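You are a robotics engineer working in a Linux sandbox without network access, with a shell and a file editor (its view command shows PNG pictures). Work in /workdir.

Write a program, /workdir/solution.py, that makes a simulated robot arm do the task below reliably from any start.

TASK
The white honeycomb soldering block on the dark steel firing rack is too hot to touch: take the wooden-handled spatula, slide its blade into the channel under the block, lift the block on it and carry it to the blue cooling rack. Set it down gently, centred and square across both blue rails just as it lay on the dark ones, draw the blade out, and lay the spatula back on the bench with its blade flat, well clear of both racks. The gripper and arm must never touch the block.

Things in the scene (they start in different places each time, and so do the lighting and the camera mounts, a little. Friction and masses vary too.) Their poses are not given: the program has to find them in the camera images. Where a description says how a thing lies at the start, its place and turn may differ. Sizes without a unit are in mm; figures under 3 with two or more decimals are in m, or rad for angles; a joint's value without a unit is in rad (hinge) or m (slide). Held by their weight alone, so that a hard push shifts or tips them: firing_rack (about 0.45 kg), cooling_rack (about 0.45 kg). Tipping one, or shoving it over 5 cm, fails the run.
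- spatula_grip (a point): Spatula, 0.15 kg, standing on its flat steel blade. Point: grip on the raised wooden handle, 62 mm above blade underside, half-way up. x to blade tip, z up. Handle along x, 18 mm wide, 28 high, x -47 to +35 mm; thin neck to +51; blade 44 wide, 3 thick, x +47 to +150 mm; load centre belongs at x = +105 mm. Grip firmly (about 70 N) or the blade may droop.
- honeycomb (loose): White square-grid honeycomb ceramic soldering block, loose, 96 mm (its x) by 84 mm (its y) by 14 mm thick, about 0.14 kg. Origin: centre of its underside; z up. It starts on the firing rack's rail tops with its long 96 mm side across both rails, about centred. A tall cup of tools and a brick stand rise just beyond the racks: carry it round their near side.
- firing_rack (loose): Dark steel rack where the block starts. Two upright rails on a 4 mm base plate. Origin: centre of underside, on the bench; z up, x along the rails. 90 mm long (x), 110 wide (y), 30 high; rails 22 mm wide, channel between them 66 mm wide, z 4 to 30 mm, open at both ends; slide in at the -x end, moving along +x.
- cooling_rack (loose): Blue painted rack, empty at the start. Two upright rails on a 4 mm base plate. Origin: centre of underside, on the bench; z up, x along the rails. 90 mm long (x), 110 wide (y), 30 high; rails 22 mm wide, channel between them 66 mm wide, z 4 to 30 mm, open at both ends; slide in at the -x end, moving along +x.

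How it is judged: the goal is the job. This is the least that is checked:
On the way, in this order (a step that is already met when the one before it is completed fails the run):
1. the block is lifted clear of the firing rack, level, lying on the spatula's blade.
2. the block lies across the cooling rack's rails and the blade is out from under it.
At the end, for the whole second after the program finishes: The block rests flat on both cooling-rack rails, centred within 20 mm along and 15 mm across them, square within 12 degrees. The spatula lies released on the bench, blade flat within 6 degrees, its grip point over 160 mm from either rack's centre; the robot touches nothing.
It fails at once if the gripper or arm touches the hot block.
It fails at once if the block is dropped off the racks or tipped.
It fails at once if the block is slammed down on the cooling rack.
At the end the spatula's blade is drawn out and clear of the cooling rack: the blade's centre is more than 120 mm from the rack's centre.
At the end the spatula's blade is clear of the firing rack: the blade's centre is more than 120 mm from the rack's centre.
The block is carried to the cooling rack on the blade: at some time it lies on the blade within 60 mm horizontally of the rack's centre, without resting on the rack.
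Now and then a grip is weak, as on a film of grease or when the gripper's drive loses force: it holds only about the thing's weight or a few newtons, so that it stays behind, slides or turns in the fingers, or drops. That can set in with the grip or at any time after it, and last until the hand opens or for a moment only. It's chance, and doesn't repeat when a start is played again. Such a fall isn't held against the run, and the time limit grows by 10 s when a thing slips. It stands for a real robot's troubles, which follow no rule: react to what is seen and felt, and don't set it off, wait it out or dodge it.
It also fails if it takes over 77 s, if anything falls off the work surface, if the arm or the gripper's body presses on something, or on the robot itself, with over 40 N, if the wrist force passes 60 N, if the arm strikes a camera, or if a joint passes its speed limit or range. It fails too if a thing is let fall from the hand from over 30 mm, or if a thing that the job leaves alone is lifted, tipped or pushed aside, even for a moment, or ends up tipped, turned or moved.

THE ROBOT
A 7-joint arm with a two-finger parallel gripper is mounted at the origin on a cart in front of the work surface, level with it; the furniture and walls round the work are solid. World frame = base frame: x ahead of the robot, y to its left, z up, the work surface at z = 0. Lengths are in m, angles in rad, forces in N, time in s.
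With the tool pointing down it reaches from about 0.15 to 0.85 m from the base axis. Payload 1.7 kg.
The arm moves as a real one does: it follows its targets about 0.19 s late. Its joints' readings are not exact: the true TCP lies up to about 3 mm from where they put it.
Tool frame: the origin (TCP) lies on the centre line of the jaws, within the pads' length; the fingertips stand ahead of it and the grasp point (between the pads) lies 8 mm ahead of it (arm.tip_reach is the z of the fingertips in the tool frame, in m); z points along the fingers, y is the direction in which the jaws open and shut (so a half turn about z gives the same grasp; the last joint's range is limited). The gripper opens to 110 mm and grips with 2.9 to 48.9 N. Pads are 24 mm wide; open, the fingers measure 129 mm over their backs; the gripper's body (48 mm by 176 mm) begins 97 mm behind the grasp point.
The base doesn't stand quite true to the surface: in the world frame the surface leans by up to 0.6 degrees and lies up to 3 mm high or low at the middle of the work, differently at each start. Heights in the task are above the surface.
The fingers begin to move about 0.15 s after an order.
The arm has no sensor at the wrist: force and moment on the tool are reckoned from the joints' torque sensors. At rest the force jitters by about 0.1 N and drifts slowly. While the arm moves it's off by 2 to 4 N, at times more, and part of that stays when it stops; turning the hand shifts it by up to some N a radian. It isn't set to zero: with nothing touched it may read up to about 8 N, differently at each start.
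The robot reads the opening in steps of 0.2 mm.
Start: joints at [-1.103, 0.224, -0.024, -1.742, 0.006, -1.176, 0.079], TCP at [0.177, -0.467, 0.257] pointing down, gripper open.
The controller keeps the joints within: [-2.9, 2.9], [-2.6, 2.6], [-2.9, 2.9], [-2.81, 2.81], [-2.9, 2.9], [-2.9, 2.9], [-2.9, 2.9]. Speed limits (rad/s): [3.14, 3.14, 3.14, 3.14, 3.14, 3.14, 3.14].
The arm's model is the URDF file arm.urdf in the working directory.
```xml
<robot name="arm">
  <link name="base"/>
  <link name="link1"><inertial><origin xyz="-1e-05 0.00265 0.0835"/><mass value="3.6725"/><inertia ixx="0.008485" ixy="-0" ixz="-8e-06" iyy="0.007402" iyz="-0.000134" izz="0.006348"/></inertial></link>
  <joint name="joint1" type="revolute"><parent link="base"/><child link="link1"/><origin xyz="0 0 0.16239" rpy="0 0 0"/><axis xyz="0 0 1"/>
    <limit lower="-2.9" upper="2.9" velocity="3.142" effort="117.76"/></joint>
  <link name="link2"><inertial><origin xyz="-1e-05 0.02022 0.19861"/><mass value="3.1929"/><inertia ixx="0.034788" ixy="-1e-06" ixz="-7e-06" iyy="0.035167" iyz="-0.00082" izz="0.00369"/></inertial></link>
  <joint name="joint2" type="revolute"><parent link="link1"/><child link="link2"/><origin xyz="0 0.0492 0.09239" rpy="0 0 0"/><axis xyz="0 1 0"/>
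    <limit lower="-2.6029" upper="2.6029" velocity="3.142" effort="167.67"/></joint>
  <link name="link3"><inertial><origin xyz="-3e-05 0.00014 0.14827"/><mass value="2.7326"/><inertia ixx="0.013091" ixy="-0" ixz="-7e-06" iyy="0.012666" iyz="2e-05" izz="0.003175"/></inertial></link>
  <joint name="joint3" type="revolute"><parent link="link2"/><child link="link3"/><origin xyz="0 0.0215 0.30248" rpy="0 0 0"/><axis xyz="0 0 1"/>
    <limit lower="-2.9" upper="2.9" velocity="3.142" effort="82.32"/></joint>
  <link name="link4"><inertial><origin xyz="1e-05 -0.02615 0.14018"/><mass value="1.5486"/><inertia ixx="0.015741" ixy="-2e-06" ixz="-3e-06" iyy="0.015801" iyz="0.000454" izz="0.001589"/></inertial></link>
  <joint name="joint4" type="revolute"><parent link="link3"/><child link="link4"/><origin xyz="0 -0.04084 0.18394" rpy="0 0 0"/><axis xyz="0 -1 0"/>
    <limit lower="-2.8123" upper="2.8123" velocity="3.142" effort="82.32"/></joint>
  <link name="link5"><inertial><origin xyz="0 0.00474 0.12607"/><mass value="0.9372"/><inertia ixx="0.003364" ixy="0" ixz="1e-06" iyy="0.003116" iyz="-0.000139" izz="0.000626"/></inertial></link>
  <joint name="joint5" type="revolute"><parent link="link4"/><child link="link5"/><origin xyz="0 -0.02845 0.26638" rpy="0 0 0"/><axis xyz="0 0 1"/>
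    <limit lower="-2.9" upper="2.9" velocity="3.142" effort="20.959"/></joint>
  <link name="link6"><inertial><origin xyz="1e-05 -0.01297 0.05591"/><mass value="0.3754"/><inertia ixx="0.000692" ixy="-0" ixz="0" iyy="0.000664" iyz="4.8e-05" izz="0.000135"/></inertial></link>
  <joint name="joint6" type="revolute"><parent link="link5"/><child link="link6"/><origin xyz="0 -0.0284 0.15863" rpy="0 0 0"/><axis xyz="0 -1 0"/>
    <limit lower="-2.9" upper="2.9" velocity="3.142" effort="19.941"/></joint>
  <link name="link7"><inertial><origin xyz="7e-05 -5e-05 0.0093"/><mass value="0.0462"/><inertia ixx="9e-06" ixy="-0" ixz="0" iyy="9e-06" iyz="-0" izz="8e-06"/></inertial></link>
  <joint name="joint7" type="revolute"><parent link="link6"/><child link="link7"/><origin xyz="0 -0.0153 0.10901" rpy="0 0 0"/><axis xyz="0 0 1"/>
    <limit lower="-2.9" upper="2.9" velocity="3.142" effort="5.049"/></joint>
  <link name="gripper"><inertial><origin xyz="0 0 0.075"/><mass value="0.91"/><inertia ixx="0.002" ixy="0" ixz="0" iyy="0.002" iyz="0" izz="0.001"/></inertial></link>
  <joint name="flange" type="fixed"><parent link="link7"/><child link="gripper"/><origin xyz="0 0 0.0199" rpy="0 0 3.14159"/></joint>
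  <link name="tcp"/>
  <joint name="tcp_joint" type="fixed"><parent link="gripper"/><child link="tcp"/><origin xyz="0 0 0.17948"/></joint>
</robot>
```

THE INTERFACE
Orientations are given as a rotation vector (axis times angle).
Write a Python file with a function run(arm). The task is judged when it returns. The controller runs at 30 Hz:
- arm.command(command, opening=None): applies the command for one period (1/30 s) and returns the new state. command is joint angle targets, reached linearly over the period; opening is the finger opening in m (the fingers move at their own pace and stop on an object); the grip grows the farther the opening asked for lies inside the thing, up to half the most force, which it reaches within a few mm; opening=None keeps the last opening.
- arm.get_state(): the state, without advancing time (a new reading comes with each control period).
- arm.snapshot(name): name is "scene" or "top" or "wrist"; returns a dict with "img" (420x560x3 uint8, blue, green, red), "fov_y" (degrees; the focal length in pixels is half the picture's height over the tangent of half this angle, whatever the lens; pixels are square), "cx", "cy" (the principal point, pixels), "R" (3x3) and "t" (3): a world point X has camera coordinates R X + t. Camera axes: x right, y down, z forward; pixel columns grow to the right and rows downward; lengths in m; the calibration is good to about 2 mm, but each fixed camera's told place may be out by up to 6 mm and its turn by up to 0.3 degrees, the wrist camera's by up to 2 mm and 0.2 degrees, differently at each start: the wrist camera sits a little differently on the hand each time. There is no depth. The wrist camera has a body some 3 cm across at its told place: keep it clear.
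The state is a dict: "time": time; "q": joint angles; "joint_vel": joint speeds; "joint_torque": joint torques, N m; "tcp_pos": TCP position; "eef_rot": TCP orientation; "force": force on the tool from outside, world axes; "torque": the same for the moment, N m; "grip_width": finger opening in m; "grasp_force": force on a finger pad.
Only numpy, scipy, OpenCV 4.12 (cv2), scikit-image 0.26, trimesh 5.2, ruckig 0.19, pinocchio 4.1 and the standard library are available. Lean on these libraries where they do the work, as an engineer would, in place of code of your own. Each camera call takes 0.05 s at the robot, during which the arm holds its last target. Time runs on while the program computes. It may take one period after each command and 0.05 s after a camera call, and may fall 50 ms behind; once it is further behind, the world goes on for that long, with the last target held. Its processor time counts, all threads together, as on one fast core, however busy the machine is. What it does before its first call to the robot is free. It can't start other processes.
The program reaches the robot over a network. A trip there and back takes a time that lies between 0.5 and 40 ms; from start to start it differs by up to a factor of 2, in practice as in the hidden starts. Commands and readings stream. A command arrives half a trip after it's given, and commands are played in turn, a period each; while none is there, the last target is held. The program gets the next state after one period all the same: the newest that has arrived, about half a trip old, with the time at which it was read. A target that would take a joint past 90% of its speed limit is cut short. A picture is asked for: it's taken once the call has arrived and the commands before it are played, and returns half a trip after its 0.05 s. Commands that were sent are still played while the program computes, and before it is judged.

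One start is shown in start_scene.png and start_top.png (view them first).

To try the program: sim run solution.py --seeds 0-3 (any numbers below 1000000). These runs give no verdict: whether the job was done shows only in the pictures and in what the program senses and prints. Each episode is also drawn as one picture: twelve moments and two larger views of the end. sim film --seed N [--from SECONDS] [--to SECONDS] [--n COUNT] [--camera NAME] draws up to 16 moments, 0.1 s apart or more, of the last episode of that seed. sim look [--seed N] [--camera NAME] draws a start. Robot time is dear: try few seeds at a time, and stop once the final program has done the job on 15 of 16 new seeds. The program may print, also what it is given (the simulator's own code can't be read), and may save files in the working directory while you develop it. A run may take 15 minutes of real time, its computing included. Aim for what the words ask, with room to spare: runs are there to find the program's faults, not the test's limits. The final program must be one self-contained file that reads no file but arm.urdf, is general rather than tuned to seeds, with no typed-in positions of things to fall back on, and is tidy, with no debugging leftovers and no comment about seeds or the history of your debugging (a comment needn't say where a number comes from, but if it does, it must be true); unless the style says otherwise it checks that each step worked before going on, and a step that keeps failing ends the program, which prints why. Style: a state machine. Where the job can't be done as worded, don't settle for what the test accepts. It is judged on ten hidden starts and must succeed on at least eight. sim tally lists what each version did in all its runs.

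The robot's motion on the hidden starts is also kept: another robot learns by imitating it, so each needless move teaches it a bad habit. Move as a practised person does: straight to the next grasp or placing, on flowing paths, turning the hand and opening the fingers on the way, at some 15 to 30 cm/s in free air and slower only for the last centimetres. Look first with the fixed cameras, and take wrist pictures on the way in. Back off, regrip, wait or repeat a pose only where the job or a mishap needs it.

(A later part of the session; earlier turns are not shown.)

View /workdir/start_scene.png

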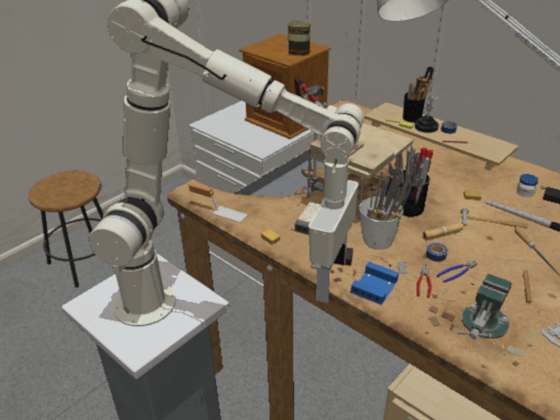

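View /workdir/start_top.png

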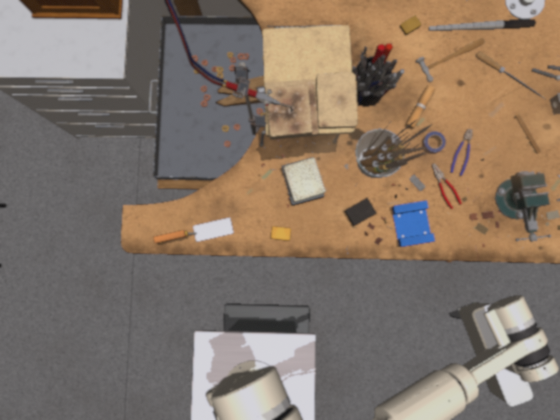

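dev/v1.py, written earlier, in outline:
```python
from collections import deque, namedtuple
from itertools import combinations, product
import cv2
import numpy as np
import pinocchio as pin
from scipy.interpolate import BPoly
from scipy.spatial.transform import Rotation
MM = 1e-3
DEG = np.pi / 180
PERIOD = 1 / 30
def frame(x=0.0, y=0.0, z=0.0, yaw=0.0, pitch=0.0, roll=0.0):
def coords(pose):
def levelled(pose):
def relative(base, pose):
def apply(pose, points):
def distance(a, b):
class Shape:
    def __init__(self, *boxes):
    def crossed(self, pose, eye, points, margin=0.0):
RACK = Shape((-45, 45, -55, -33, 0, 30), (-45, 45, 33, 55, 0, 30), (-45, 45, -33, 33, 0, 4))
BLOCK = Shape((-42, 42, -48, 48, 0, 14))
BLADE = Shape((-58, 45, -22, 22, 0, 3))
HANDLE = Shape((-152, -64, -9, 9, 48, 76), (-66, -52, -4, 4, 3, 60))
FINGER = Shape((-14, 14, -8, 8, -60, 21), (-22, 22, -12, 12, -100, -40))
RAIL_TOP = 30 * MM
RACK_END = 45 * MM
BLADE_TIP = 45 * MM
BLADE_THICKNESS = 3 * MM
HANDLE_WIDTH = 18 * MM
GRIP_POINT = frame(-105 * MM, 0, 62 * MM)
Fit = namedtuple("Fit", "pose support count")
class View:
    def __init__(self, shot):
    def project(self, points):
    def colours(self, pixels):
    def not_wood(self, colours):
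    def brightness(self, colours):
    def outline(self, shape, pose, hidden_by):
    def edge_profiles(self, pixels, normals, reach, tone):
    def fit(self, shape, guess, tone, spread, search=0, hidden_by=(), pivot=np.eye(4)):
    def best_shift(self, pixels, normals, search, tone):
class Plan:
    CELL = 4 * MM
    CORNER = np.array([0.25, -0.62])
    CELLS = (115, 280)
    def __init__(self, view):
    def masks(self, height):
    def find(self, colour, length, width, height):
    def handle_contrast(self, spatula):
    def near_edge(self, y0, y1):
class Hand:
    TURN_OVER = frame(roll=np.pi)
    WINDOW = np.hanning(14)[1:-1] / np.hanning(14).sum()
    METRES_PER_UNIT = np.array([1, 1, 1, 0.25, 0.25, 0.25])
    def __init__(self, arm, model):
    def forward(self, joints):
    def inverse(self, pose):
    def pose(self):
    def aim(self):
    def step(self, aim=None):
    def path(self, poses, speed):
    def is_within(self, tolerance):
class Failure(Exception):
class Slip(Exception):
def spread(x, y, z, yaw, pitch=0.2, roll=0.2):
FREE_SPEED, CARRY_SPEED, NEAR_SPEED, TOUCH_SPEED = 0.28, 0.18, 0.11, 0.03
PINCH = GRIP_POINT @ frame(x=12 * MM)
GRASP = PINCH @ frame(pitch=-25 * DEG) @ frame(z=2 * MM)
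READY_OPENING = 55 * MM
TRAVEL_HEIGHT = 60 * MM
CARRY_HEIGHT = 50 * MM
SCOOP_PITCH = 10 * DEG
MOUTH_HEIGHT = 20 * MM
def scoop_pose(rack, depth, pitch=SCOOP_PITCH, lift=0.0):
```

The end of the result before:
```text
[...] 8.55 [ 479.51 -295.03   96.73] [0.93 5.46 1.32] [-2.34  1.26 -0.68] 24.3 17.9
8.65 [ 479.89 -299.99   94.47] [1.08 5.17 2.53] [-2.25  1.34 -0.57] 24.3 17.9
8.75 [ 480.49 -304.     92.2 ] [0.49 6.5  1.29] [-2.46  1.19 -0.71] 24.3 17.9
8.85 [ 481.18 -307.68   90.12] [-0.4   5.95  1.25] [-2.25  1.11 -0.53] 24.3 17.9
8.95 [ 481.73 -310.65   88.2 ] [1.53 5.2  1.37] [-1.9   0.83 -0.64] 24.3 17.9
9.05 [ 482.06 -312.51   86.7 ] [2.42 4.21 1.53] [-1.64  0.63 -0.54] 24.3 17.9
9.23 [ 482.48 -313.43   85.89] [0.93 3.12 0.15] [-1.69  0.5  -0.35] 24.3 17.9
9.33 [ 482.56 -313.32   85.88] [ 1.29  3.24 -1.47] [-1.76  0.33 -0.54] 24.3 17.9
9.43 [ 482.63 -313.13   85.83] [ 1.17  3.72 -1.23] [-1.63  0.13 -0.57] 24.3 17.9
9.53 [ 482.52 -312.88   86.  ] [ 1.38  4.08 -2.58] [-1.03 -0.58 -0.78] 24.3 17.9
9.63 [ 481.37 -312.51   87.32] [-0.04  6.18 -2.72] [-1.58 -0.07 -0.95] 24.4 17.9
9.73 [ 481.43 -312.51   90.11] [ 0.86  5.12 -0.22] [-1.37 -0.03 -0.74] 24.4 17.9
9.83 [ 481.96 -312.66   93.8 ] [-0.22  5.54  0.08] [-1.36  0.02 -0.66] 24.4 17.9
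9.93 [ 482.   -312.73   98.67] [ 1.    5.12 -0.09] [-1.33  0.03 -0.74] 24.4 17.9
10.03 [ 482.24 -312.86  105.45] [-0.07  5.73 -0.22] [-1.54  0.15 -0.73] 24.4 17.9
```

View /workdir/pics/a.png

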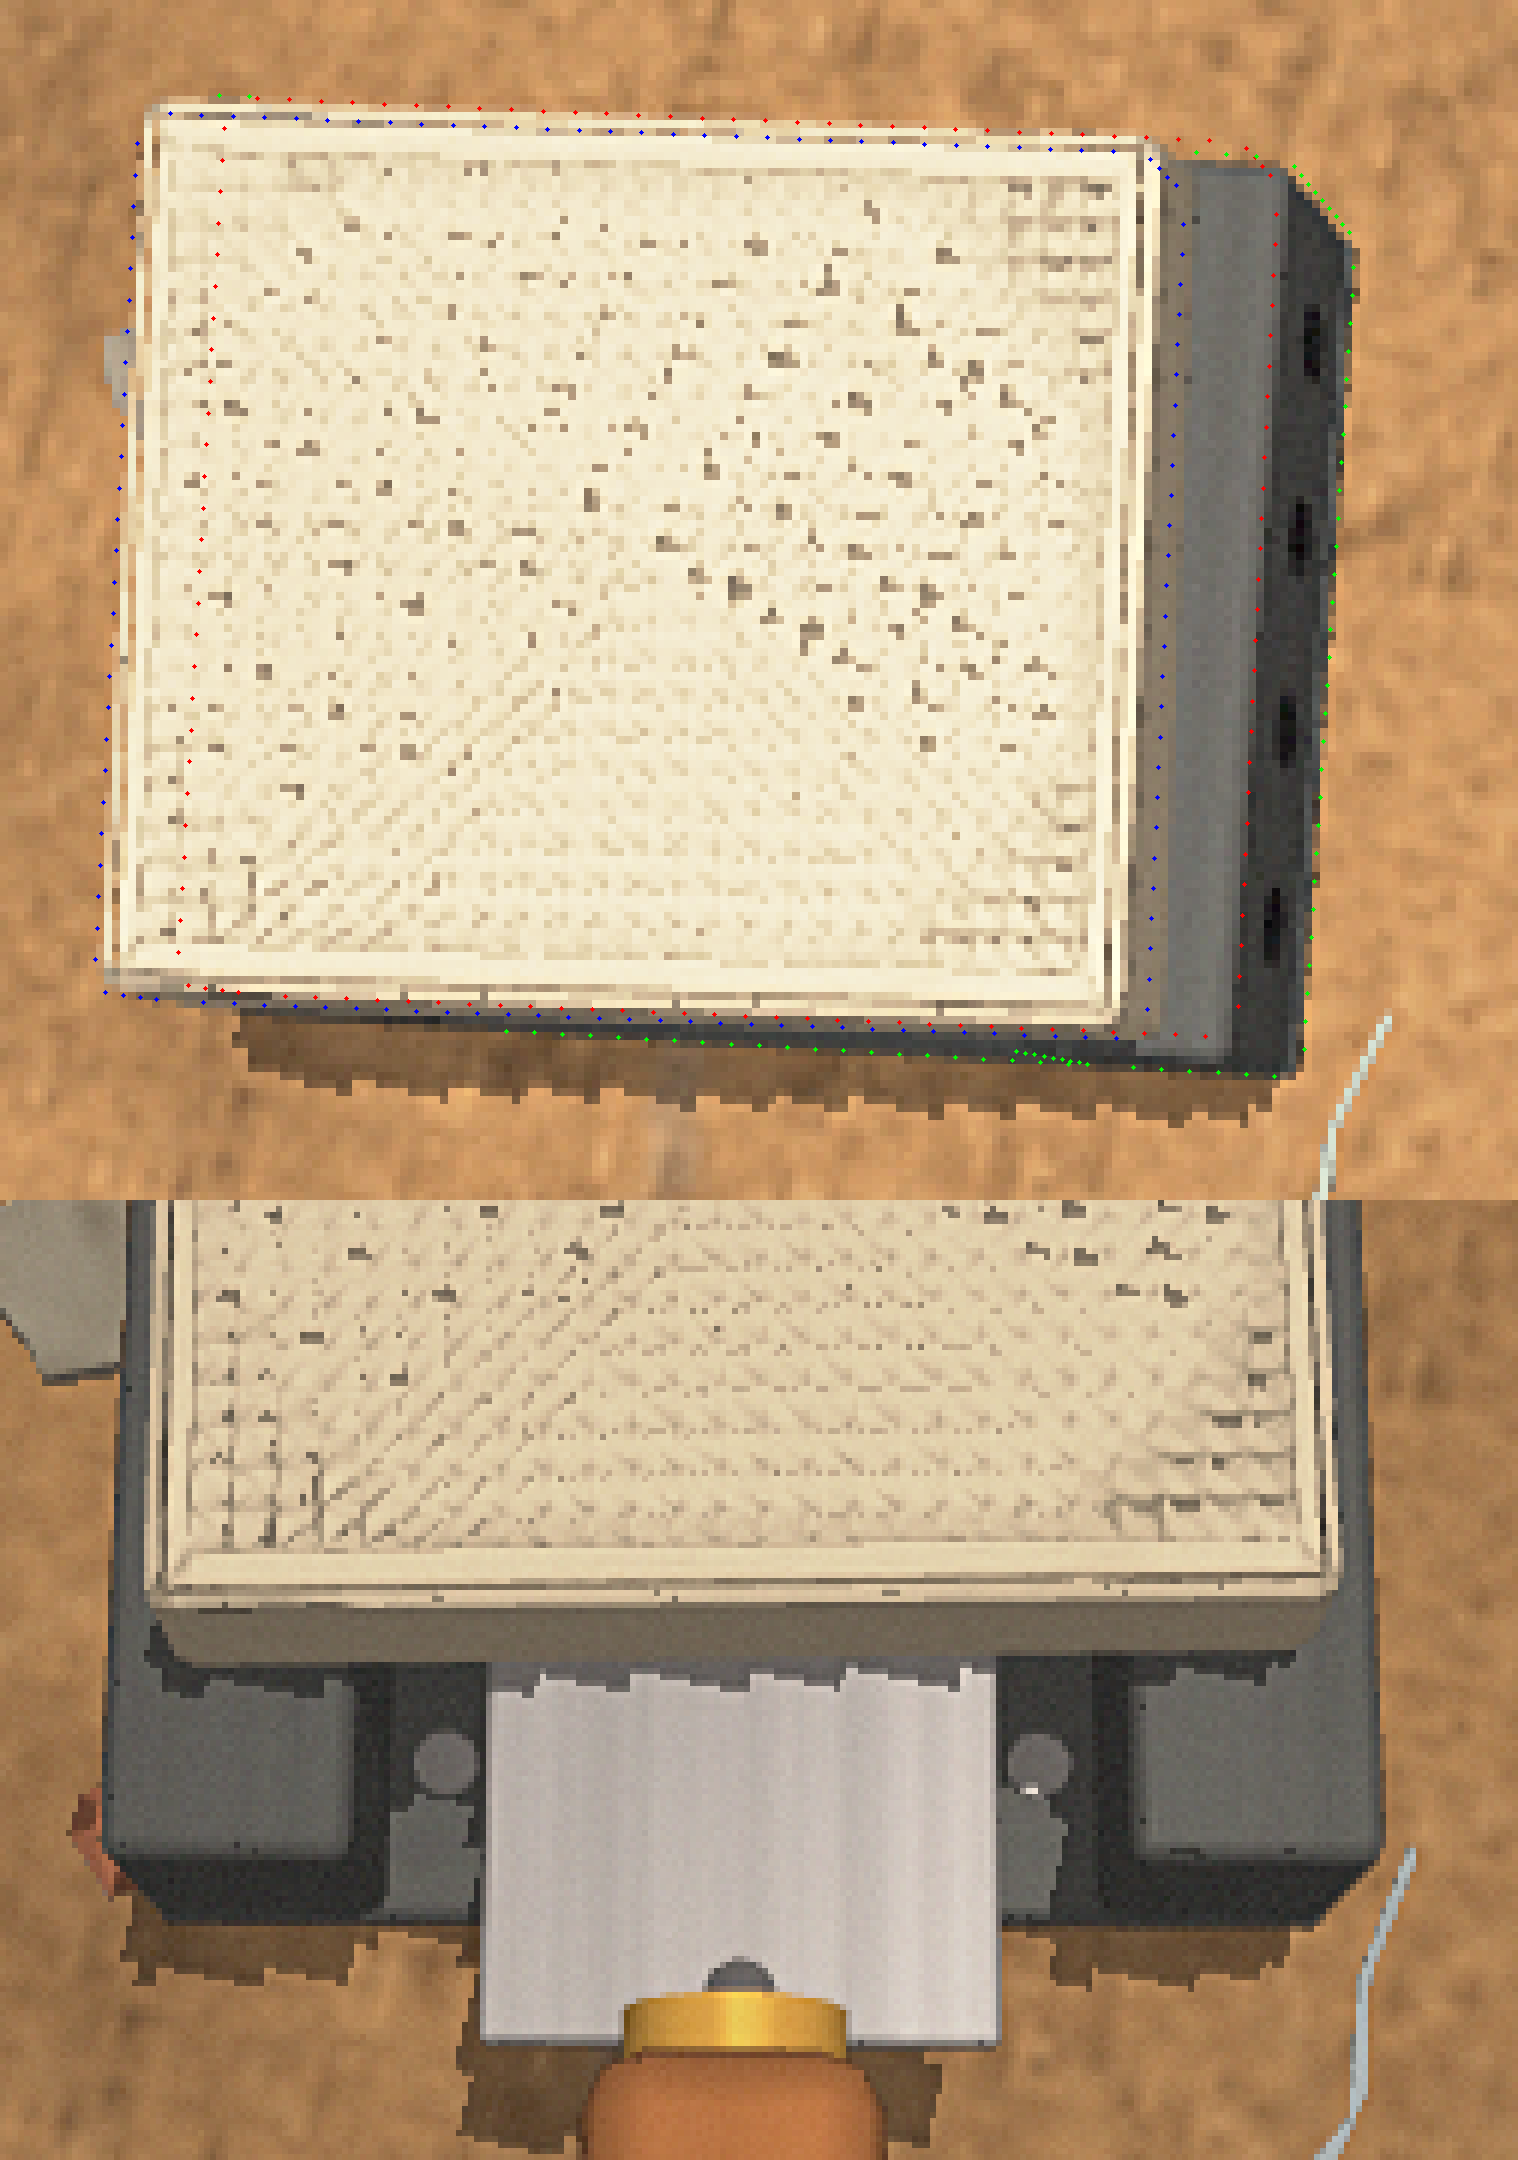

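```bash
cd /workdir; cat > dev/t3.py <<'E'
import sys; sys.path.insert(0,'dev')
from v1 import *
import pickle,lib
np.set_printoptions(precision=2,suppress=True,linewidth=170)
log,p=pickle.load(open('data/r_979286866.pkl','rb'))
TOP=Shape((-42,42,-48,48,13.9,14))
def white(c): return c.min(-1)
def F(shot,g,sp,search=28):
    s=dict(shot); s['img']=cv2.morphologyEx(shot['img'],cv2.MORPH_CLOSE,np.ones((4,4),np.uint8)[:3,:3]); v=View(s)
    f=v.fit(TOP,g,white,sp,search); dbg('top',f); return v,f
g=frame(.494,-.404,.03,-78*DEG)
v,f=F(p[2],g,spread(15,15,5,6)); v=View(p[2]); dbg('rack',v.fit(RACK,raised(f.pose,-.03),v.not_wood,spread(3,3,.3,2),0,[(BLOCK,f.pose)]))
l1,p1=pickle.load(open('data/e1.pkl','rb')); v,f=F(p1[3],g,spread(15,15,5,6))
H=Hand.TURN_OVER
mount=relative(lib.fk(log[0]['q'])@H,View(p[0]).pose)
for i in (8,9,10,11,12):
    S=View(p[i]).pose@np.linalg.inv(mount)@np.linalg.inv(GRASP)
    v,f=F(p[i],S@frame(.012,0,.003),spread(15,15,5,3)); dbg('   rel',f._replace(pose=relative(S,f.pose)))
t=np.array([s['time'] for s in log]); X=np.array([s['tcp_pos'] for s in log]); V=np.linalg.norm(np.diff(X,axis=0),axis=1)/np.diff(t)
print(np.c_[t[1:],V][:130].T)
rack=frame(.5026,-.4071,.0012,-78.51*DEG)
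for s in log:
    if 7.2<s['time']<9.2:
        S=relative(rack,lib.fk(s['q'])@H@np.linalg.inv(GRASP)); tip=apply(S,np.array([.045,0,0])); c=coords(S); d=tip[0]+.045
        print('%.2f depth %.1f tipz %.1f mouthz %.1f y %.1f pitch %.1f'%(s['time'],d*1e3,tip[2]*1e3,(tip[2]+d*np.tan(c[4]))*1e3,tip[1]*1e3,c[4]/DEG))
E
python3 dev/t3.py
```

```text
    top [ 502.4 -405.4   31.3] [-77.1   -0.01  -0.02] 0.97 116
    rack [ 502.6 -407.     1.3] [-78.44  -0.01  -0.02] 0.87 82
    top [ 503.4 -405.2   30.9] [-77.2  -0.   -0. ] 1.0 90
    top [ 505.9 -421.2   28.6] [-77.56   0.41   0.  ] 1.0 81
       rel [17.5  1.   6.9] [ 0.6  0.  -0. ] 1.0 81
    top [ 506.4 -421.3   52.4] [-77.77  -0.17   0.02] 1.0 81
       rel [16.9  0.9  6. ] [ 0.32  0.01 -0.  ] 1.0 81
    top [ 471.9 -180.3   53.4] [-84.23  -0.13   0.07] 1.0 81
       rel [16.9  0.9  6.1] [ 0.33  0.01 -0.  ] 1.0 81
    top [ 488.7 -143.    51.9] [-85.42  -0.15  -0.02] 1.0 81
       rel [16.9  0.9  6.2] [ 0.28  0.01 -0.  ] 1.0 81
    top [ 501.1 -126.3   26. ] [-85.78  -0.16  -0.02] 0.89 79
       rel [18.2 -0.2  9.7] [0.38 0.   0.  ] 0.89 79
[[0.42 0.45 0.48 0.52 0.55 0.58 0.62 0.65 0.68 0.72 0.75 0.78 0.82 0.85 0.88 0.92 0.95 0.98 1.02 1.05 1.08 1.12 1.15 1.18 1.22 1.25 1.28 1.32 1.35 1.38 1.42 1.45 1.48
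  1.6  1.63 1.67 1.7  1.73 1.77 1.8  1.83 1.87 1.9  1.93 1.97 2.   2.03 2.07 2.1  2.13 2.17 2.2  2.23 2.27 2.3  2.33 2.37 2.4  2.43 2.47 2.5  2.53 2.57 2.6  2.63 2.67
  2.7  2.73 2.77 2.8  2.92 2.95 2.98 3.02 3.05 3.08 3.12 3.15 3.18 3.22 3.25 3.28 3.32 3.35 3.38 3.42 3.45 3.48 3.52 3.63 3.67 3.7  3.73 3.77 3.8  3.83 3.87 3.9  3.93
  3.97 4.   4.03 4.07 4.1  4.13 4.17 4.2  4.23 4.27 4.3  4.33 4.37 4.4  4.43 4.47 4.5  4.53 4.57 4.6  4.63 4.67 4.7  4.73 4.77 4.8  4.83 4.87 4.9  4.93 4.97]
 [0.   0.   0.   0.   0.   0.01 0.02 0.04 0.06 0.09 0.12 0.15 0.18 0.2  0.22 0.23 0.24 0.25 0.25 0.25 0.26 0.25 0.26 0.26 0.26 0.26 0.26 0.26 0.26 0.26 0.26 0.26 0.27
  0.27 0.24 0.19 0.15 0.15 0.17 0.19 0.22 0.24 0.25 0.26 0.27 0.27 0.27 0.27 0.27 0.27 0.27 0.27 0.27 0.28 0.27 0.28 0.28 0.28 0.28 0.28 0.28 0.28 0.27 0.27 0.27 0.27
  0.27 0.27 0.28 0.28 0.27 0.24 0.19 0.15 0.15 0.17 0.2  0.22 0.24 0.25 0.26 0.27 0.27 0.27 0.27 0.28 0.28 0.28 0.27 0.25 0.19 0.14 0.1  0.08 0.07 0.07 0.06 0.06 0.06
  0.08 0.11 0.13 0.15 0.16 0.17 0.18 0.18 0.18 0.17 0.16 0.14 0.12 0.11 0.09 0.07 0.05 0.04 0.03 0.02 0.01 0.01 0.   0.   0.   0.   0.   0.   0.   0.   0.  ]]
7.23 depth -67.2 tipz 52.2 mouthz 41.3 y 2.1 pitch 9.2
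7.35 depth -46.9 tipz 47.3 mouthz 39.4 y 0.4 pitch 9.6
7.38 depth -43.1 tipz 45.5 mouthz 38.2 y -0.1 pitch 9.7
7.42 depth -40.3 tipz 43.8 mouthz 36.9 y -0.5 pitch 9.7
7.45 depth -38.3 tipz 42.3 mouthz 35.7 y -0.7 pitch 9.8
7.48 depth -36.5 tipz 40.8 mouthz 34.5 y -0.6 pitch 9.8
7.52 depth -34.8 tipz 39.1 mouthz 33.0 y -0.4 pitch 9.9
7.55 depth -33.0 tipz 37.1 mouthz 31.4 y -0.1 pitch 9.9
7.58 depth -30.9 tipz 35.0 mouthz 29.6 y 0.1 pitch 9.9
7.62 depth -28.4 tipz 33.0 mouthz 28.0 y 0.2 pitch 9.9
7.65 depth -25.9 tipz 30.9 mouthz 26.4 y 0.3 pitch 9.9
7.68 depth -23.1 tipz 28.9 mouthz 24.9 y 0.2 pitch 9.9
7.72 depth -20.2 tipz 27.2 mouthz 23.6 y 0.1 pitch 9.9
7.75 depth -17.1 tipz 25.6 mouthz 22.6 y 0.1 pitch 9.9
7.78 depth -13.9 tipz 24.4 mouthz 22.0 y 0.1 pitch 9.9
7.82 depth -10.6 tipz 23.4 mouthz 21.5 y 0.0 pitch 9.9
7.85 depth -7.1 tipz 22.5 mouthz 21.2 y 0.1 pitch 9.9
7.88 depth -3.6 tipz 21.8 mouthz 21.2 y 0.1 pitch 9.9
7.92 depth 0.0 tipz 21.2 mouthz 21.2 y 0.2 pitch 9.9
7.95 depth 3.6 tipz 20.6 mouthz 21.3 y 0.3 pitch 9.8
7.98 depth 7.2 tipz 20.1 mouthz 21.3 y 0.3 pitch 9.8
8.02 depth 10.7 tipz 19.4 mouthz 21.3 y 0.3 pitch 9.8
8.05 depth 14.1 tipz 18.8 mouthz 21.2 y 0.3 pitch 9.8
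8.08 depth 17.5 tipz 18.1 mouthz 21.2 y 0.2 pitch 9.8
8.12 depth 20.9 tipz 17.5 mouthz 21.2 y 0.2 pitch 9.8
8.15 depth 24.4 tipz 16.9 mouthz 21.1 y 0.1 pitch 9.8
8.18 depth 27.8 tipz 16.3 mouthz 21.1 y 0.1 pitch 9.8
8.22 depth 31.3 tipz 15.7 mouthz 21.1 y 0.1 pitch 9.8
8.25 depth 34.6 tipz 15.1 mouthz 21.1 y 0.1 pitch 9.8
8.28 depth 37.7 tipz 14.5 mouthz 21.0 y 0.1 pitch 9.7
8.32 depth 40.8 tipz 14.1 mouthz 21.0 y 0.0 pitch 9.6
8.35 depth 44.1 tipz 13.8 mouthz 21.1 y 0.1 pitch 9.4
8.38 depth 47.1 tipz 13.6 mouthz 21.2 y -0.0 pitch 9.2
8.42 depth 49.9 tipz 13.7 mouthz 21.5 y 0.1 pitch 8.9
8.45 depth 52.8 tipz 13.9 mouthz 21.8 y 0.4 pitch 8.6
8.48 depth 55.3 tipz 14.1 mouthz 22.0 y 0.7 pitch 8.2
8.52 depth 57.7 tipz 14.3 mouthz 22.2 y 0.8 pitch 7.8
8.55 depth 60.1 tipz 14.5 mouthz 22.2 y 0.6 pitch 7.3
8.58 depth 62.5 tipz 14.8 mouthz 22.4 y 0.3 pitch 6.9
8.62 depth 64.8 tipz 15.0 mouthz 22.3 y -0.0 pitch 6.4
8.65 depth 67.0 tipz 15.4 mouthz 22.4 y -0.2 pitch 6.0
8.68 depth 69.0 tipz 15.7 mouthz 22.3 y -0.3 pitch 5.5
8.72 depth 71.0 tipz 16.1 mouthz 22.3 y -0.4 pitch 5.0
8.75 depth 73.0 tipz 16.5 mouthz 22.3 y -0.5 pitch 4.5
8.78 depth 74.9 tipz 16.9 mouthz 22.2 y -0.5 pitch 4.0
8.82 depth 76.8 tipz 17.5 mouthz 22.2 y -0.5 pitch 3.5
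8.85 depth 78.7 tipz 18.0 mouthz 22.1 y -0.5 pitch 3.0
8.88 depth 80.3 tipz 18.5 mouthz 21.9 y -0.5 pitch 2.5
8.92 depth 81.9 tipz 18.9 mouthz 21.8 y -0.5 pitch 2.0
8.95 depth 83.4 tipz 19.4 mouthz 21.7 y -0.5 pitch 1.6
8.98 depth 84.5 tipz 19.7 mouthz 21.4 y -0.5 pitch 1.2
9.02 depth 85.5 tipz 19.9 mouthz 21.2 y -0.5 pitch 0.9
9.05 depth 86.4 tipz 20.2 mouthz 21.1 y -0.5 pitch 0.6
9.17 depth 87.9 tipz 20.7 mouthz 20.9 y -0.3 pitch 0.1
```

```bash
cd /workdir; cat dev/p1.py dev/p2.py > dev/e2.py; cat >> dev/e2.py <<'E'
def run(arm):
    import pickle,time
    j=Job(arm, pin.buildModelFromUrdf("arm.urdf")); j.look(); out=[]
    T=j.things
    for n in sorted(T,key=lambda n:T[n][1,3]):
        b=T[n].copy(); b[2,3]=0; b=frame(b[0,3],b[1,3],0,-80*DEG)
        for x,y,z in ((0,-.08,.17),(-.04,-.04,.17),(.07,-.03,.11),(-.02,-.02,.11),(-.01,0,.06)):
            j.move(b@frame(x,y,z),speed=.3); j.arrive(.003); out.append((n,T[n],arm.snapshot('wrist')))
    pickle.dump(out,open(f'data/c_{time.time_ns()//1000%10**9}.pkl','wb'))
E
sim run dev/e2.py --seeds 11; sim run dev/e2.py --seeds 3; cat > dev/t4.py <<'E'
import sys; sys.path.insert(0,'dev')
from v1 import *
import pickle,glob
np.set_printoptions(precision=2,suppress=True,linewidth=170)
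def white(c): return c.min(-1)
ims=[]
for fn in sorted(glob.glob('data/c_*')):
  print(fn)
  for n,g,shot in pickle.load(open(fn,'rb')):
    ims.append(cv2.resize(shot['img'],None,fx=.65,fy=.65,interpolation=cv2.INTER_AREA))
    v=View(shot); sp=spread(15,15,10,6); o=[]
    if n=='block':
        s=dict(shot); s['img']=cv2.morphologyEx(shot['img'],cv2.MORPH_CLOSE,np.ones((3,3),np.uint8)); v2=View(s)
        for e in(0,.6):
            f=v2.fit(Shape((-42-e,42+e,-48-e,48+e,13.9,14)),g,white,sp,28); o.append(f)
        o.append(v.fit(RACK,raised(f.pose,-.03),v.not_wood,spread(3,3,5,2),0,[(BLOCK,f.pose)]))
    elif n=='cooling': o.append(v.fit(RACK,g,v.not_wood,sp,28))
    else: o.append(v.fit(BLADE,g,v.not_wood,sp,28,[(HANDLE,g)]))
    print(n,'%.0f'%(v.eye[2]*1e3),*['%s %.1f %.2f %d |'%(coords(f.pose)[:3]*1e3,coords(f.pose)[3]/DEG,f.support,f.count) for f in o])
cv2.imwrite('pics/a.png',np.vstack([np.hstack(ims[i:i+5]) for i in range(0,len(ims),5)]))
E
python3 dev/t4.py
```

View /workdir/pics/a.png

```text
seed 11: ran (17.21 s, 0.14 s of it while the program computed)
  peaks (forces smoothed over 0.04 s; joint_speed as a share of its limit): {'wrist_N': 1.07, 'joint_speed': 0.56}
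  printed:
    lane 0.43599999999999994
seed 11 drawn, picture: /workdir/pics/film_15_11.png
1 run
seed 3: ran (17.38 s, 0.12 s of it while the program computed)
  peaks (forces smoothed over 0.04 s; joint_speed as a share of its limit): {'wrist_N': 1.06, 'joint_speed': 0.57}
  printed:
    lane 0.44399999999999995
seed 3 drawn, picture: /workdir/pics/film_16_3.png
1 run
data/c_109746021.pkl
cooling 409 [ 451.23 -318.73   -9.21] -89.3 0.99 157 |
cooling 408 [ 451.44 -319.53  -11.55] -89.2 0.99 155 |
cooling 349 [ 451.   -318.35   -8.32] -89.2 0.90 143 |
cooling 348 [ 450.34 -319.03   -9.23] -89.3 0.96 154 |
cooling 299 [ 450.32 -319.25   -8.89] -89.3 0.94 159 |
block 407 [535.31 -90.36  29.04] -98.9 1.00 116 | [536.61 -91.31  24.3 ] -98.9 0.99 116 | [538.27 -90.89  -7.17] -99.6 1.00 90 |
block 408 [535.74 -89.92  28.27] -98.9 1.00 116 | [536.62 -91.48  23.53] -98.9 0.99 116 | [538.1  -91.46  -9.7 ] -99.5 0.96 98 |
block 349 [536.7  -91.54  27.96] -98.8 0.90 116 | [537.23 -91.76  23.9 ] -98.8 0.89 116 | [538.54 -90.91  -8.39] -99.5 0.79 70 |
block 348 [536.   -90.23  27.74] -98.9 1.00 116 | [536.59 -91.58  23.73] -98.9 1.00 116 | [538.1  -91.44  -9.43] -99.6 1.00 105 |
block 299 [536.45 -90.56  27.11] -98.8 0.99 116 | [536.77 -91.86  23.73] -98.8 1.00 116 | [537.98 -91.6   -8.62] -99.6 1.00 109 |
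spatula 407 [452.61 135.16 -10.33] -74.9 1.00 82 |
spatula 408 [452.15 135.39  -9.39] -74.9 0.99 83 |
spatula 349 [452.65 135.67  -9.  ] -74.9 1.00 86 |
spatula 348 [452.08 135.39  -9.12] -74.9 0.98 83 |
spatula 299 [452.29 135.19  -9.11] -74.9 0.97 80 |
data/c_127218196.pkl
block 409 [ 427.45 -337.88   29.94] -77.5 1.00 116 | [ 428.7  -338.83   25.22] -77.5 0.99 116 | [ 431.72 -342.95   -9.25] -76.8 0.91 111 |
block 408 [ 427.65 -337.33   29.22] -77.5 0.96 116 | [ 428.48 -338.86   24.56] -77.5 0.97 116 | [ 430.62 -343.03   -7.67] -76.9 0.99 110 |
block 349 [ 428.07 -338.81   29.06] -77.4 1.00 116 | [ 428.53 -339.01   25.09] -77.4 0.99 116 | [ 429.91 -339.79   -7.14] -76.9 0.87 70 |
block 348 [ 427.69 -337.77   28.47] -77.4 0.98 116 | [ 428.21 -339.13   24.46] -77.4 0.97 116 | [ 430.32 -343.15   -7.66] -76.9 0.99 109 |
block 299 [ 427.66 -338.01   27.78] -77.5 0.97 116 | [ 427.91 -339.3    24.42] -77.5 0.97 116 | [ 430.01 -343.33   -7.7 ] -76.8 1.00 110 |
cooling 408 [521.57 -28.35  -8.78] -88.6 0.78 158 |
cooling 408 [520.51 -28.68  -7.94] -88.6 0.95 154 |
cooling 349 [520.17 -27.58  -5.73] -88.5 0.97 158 |
cooling 348 [520.08 -28.6   -7.02] -88.6 0.94 154 |
cooling 299 [519.81 -28.73  -6.6 ] -88.6 0.93 158 |
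spatula 407 [440.86 191.95  -7.63] -77.0 1.00 81 |
spatula 408 [440.38 191.64  -7.46] -77.0 1.00 83 |
spatula 349 [440.09 192.59  -5.53] -77.0 1.00 86 |
spatula 348 [440.03 191.68  -6.8 ] -77.0 1.00 82 |
spatula 299 [439.8  191.53  -6.58] -77.0 1.00 82 |
```

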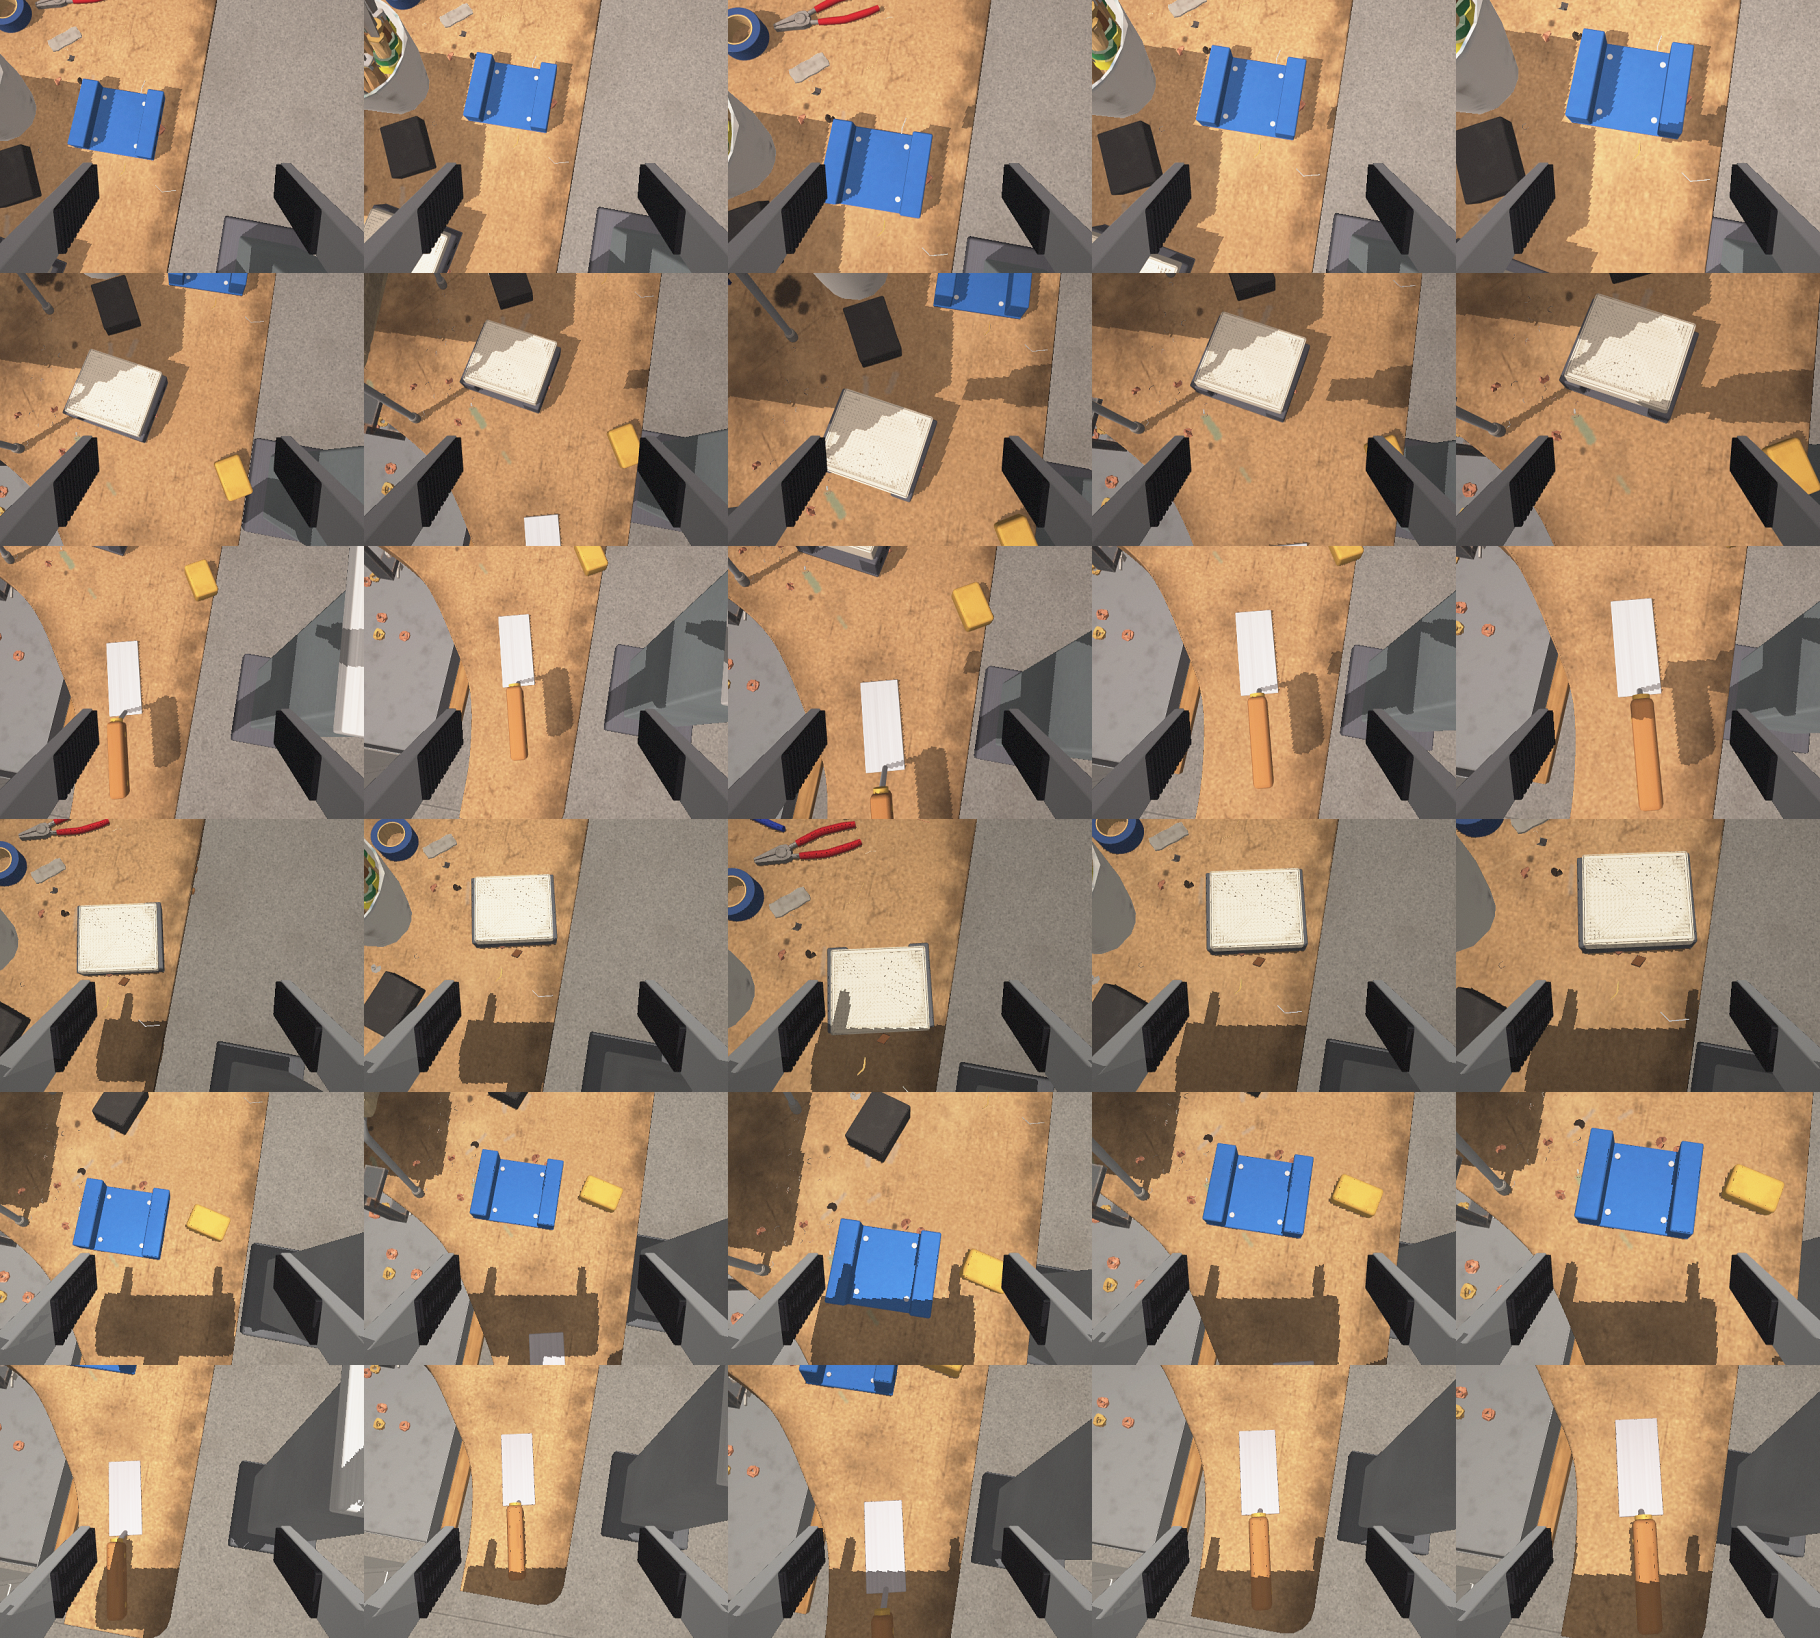

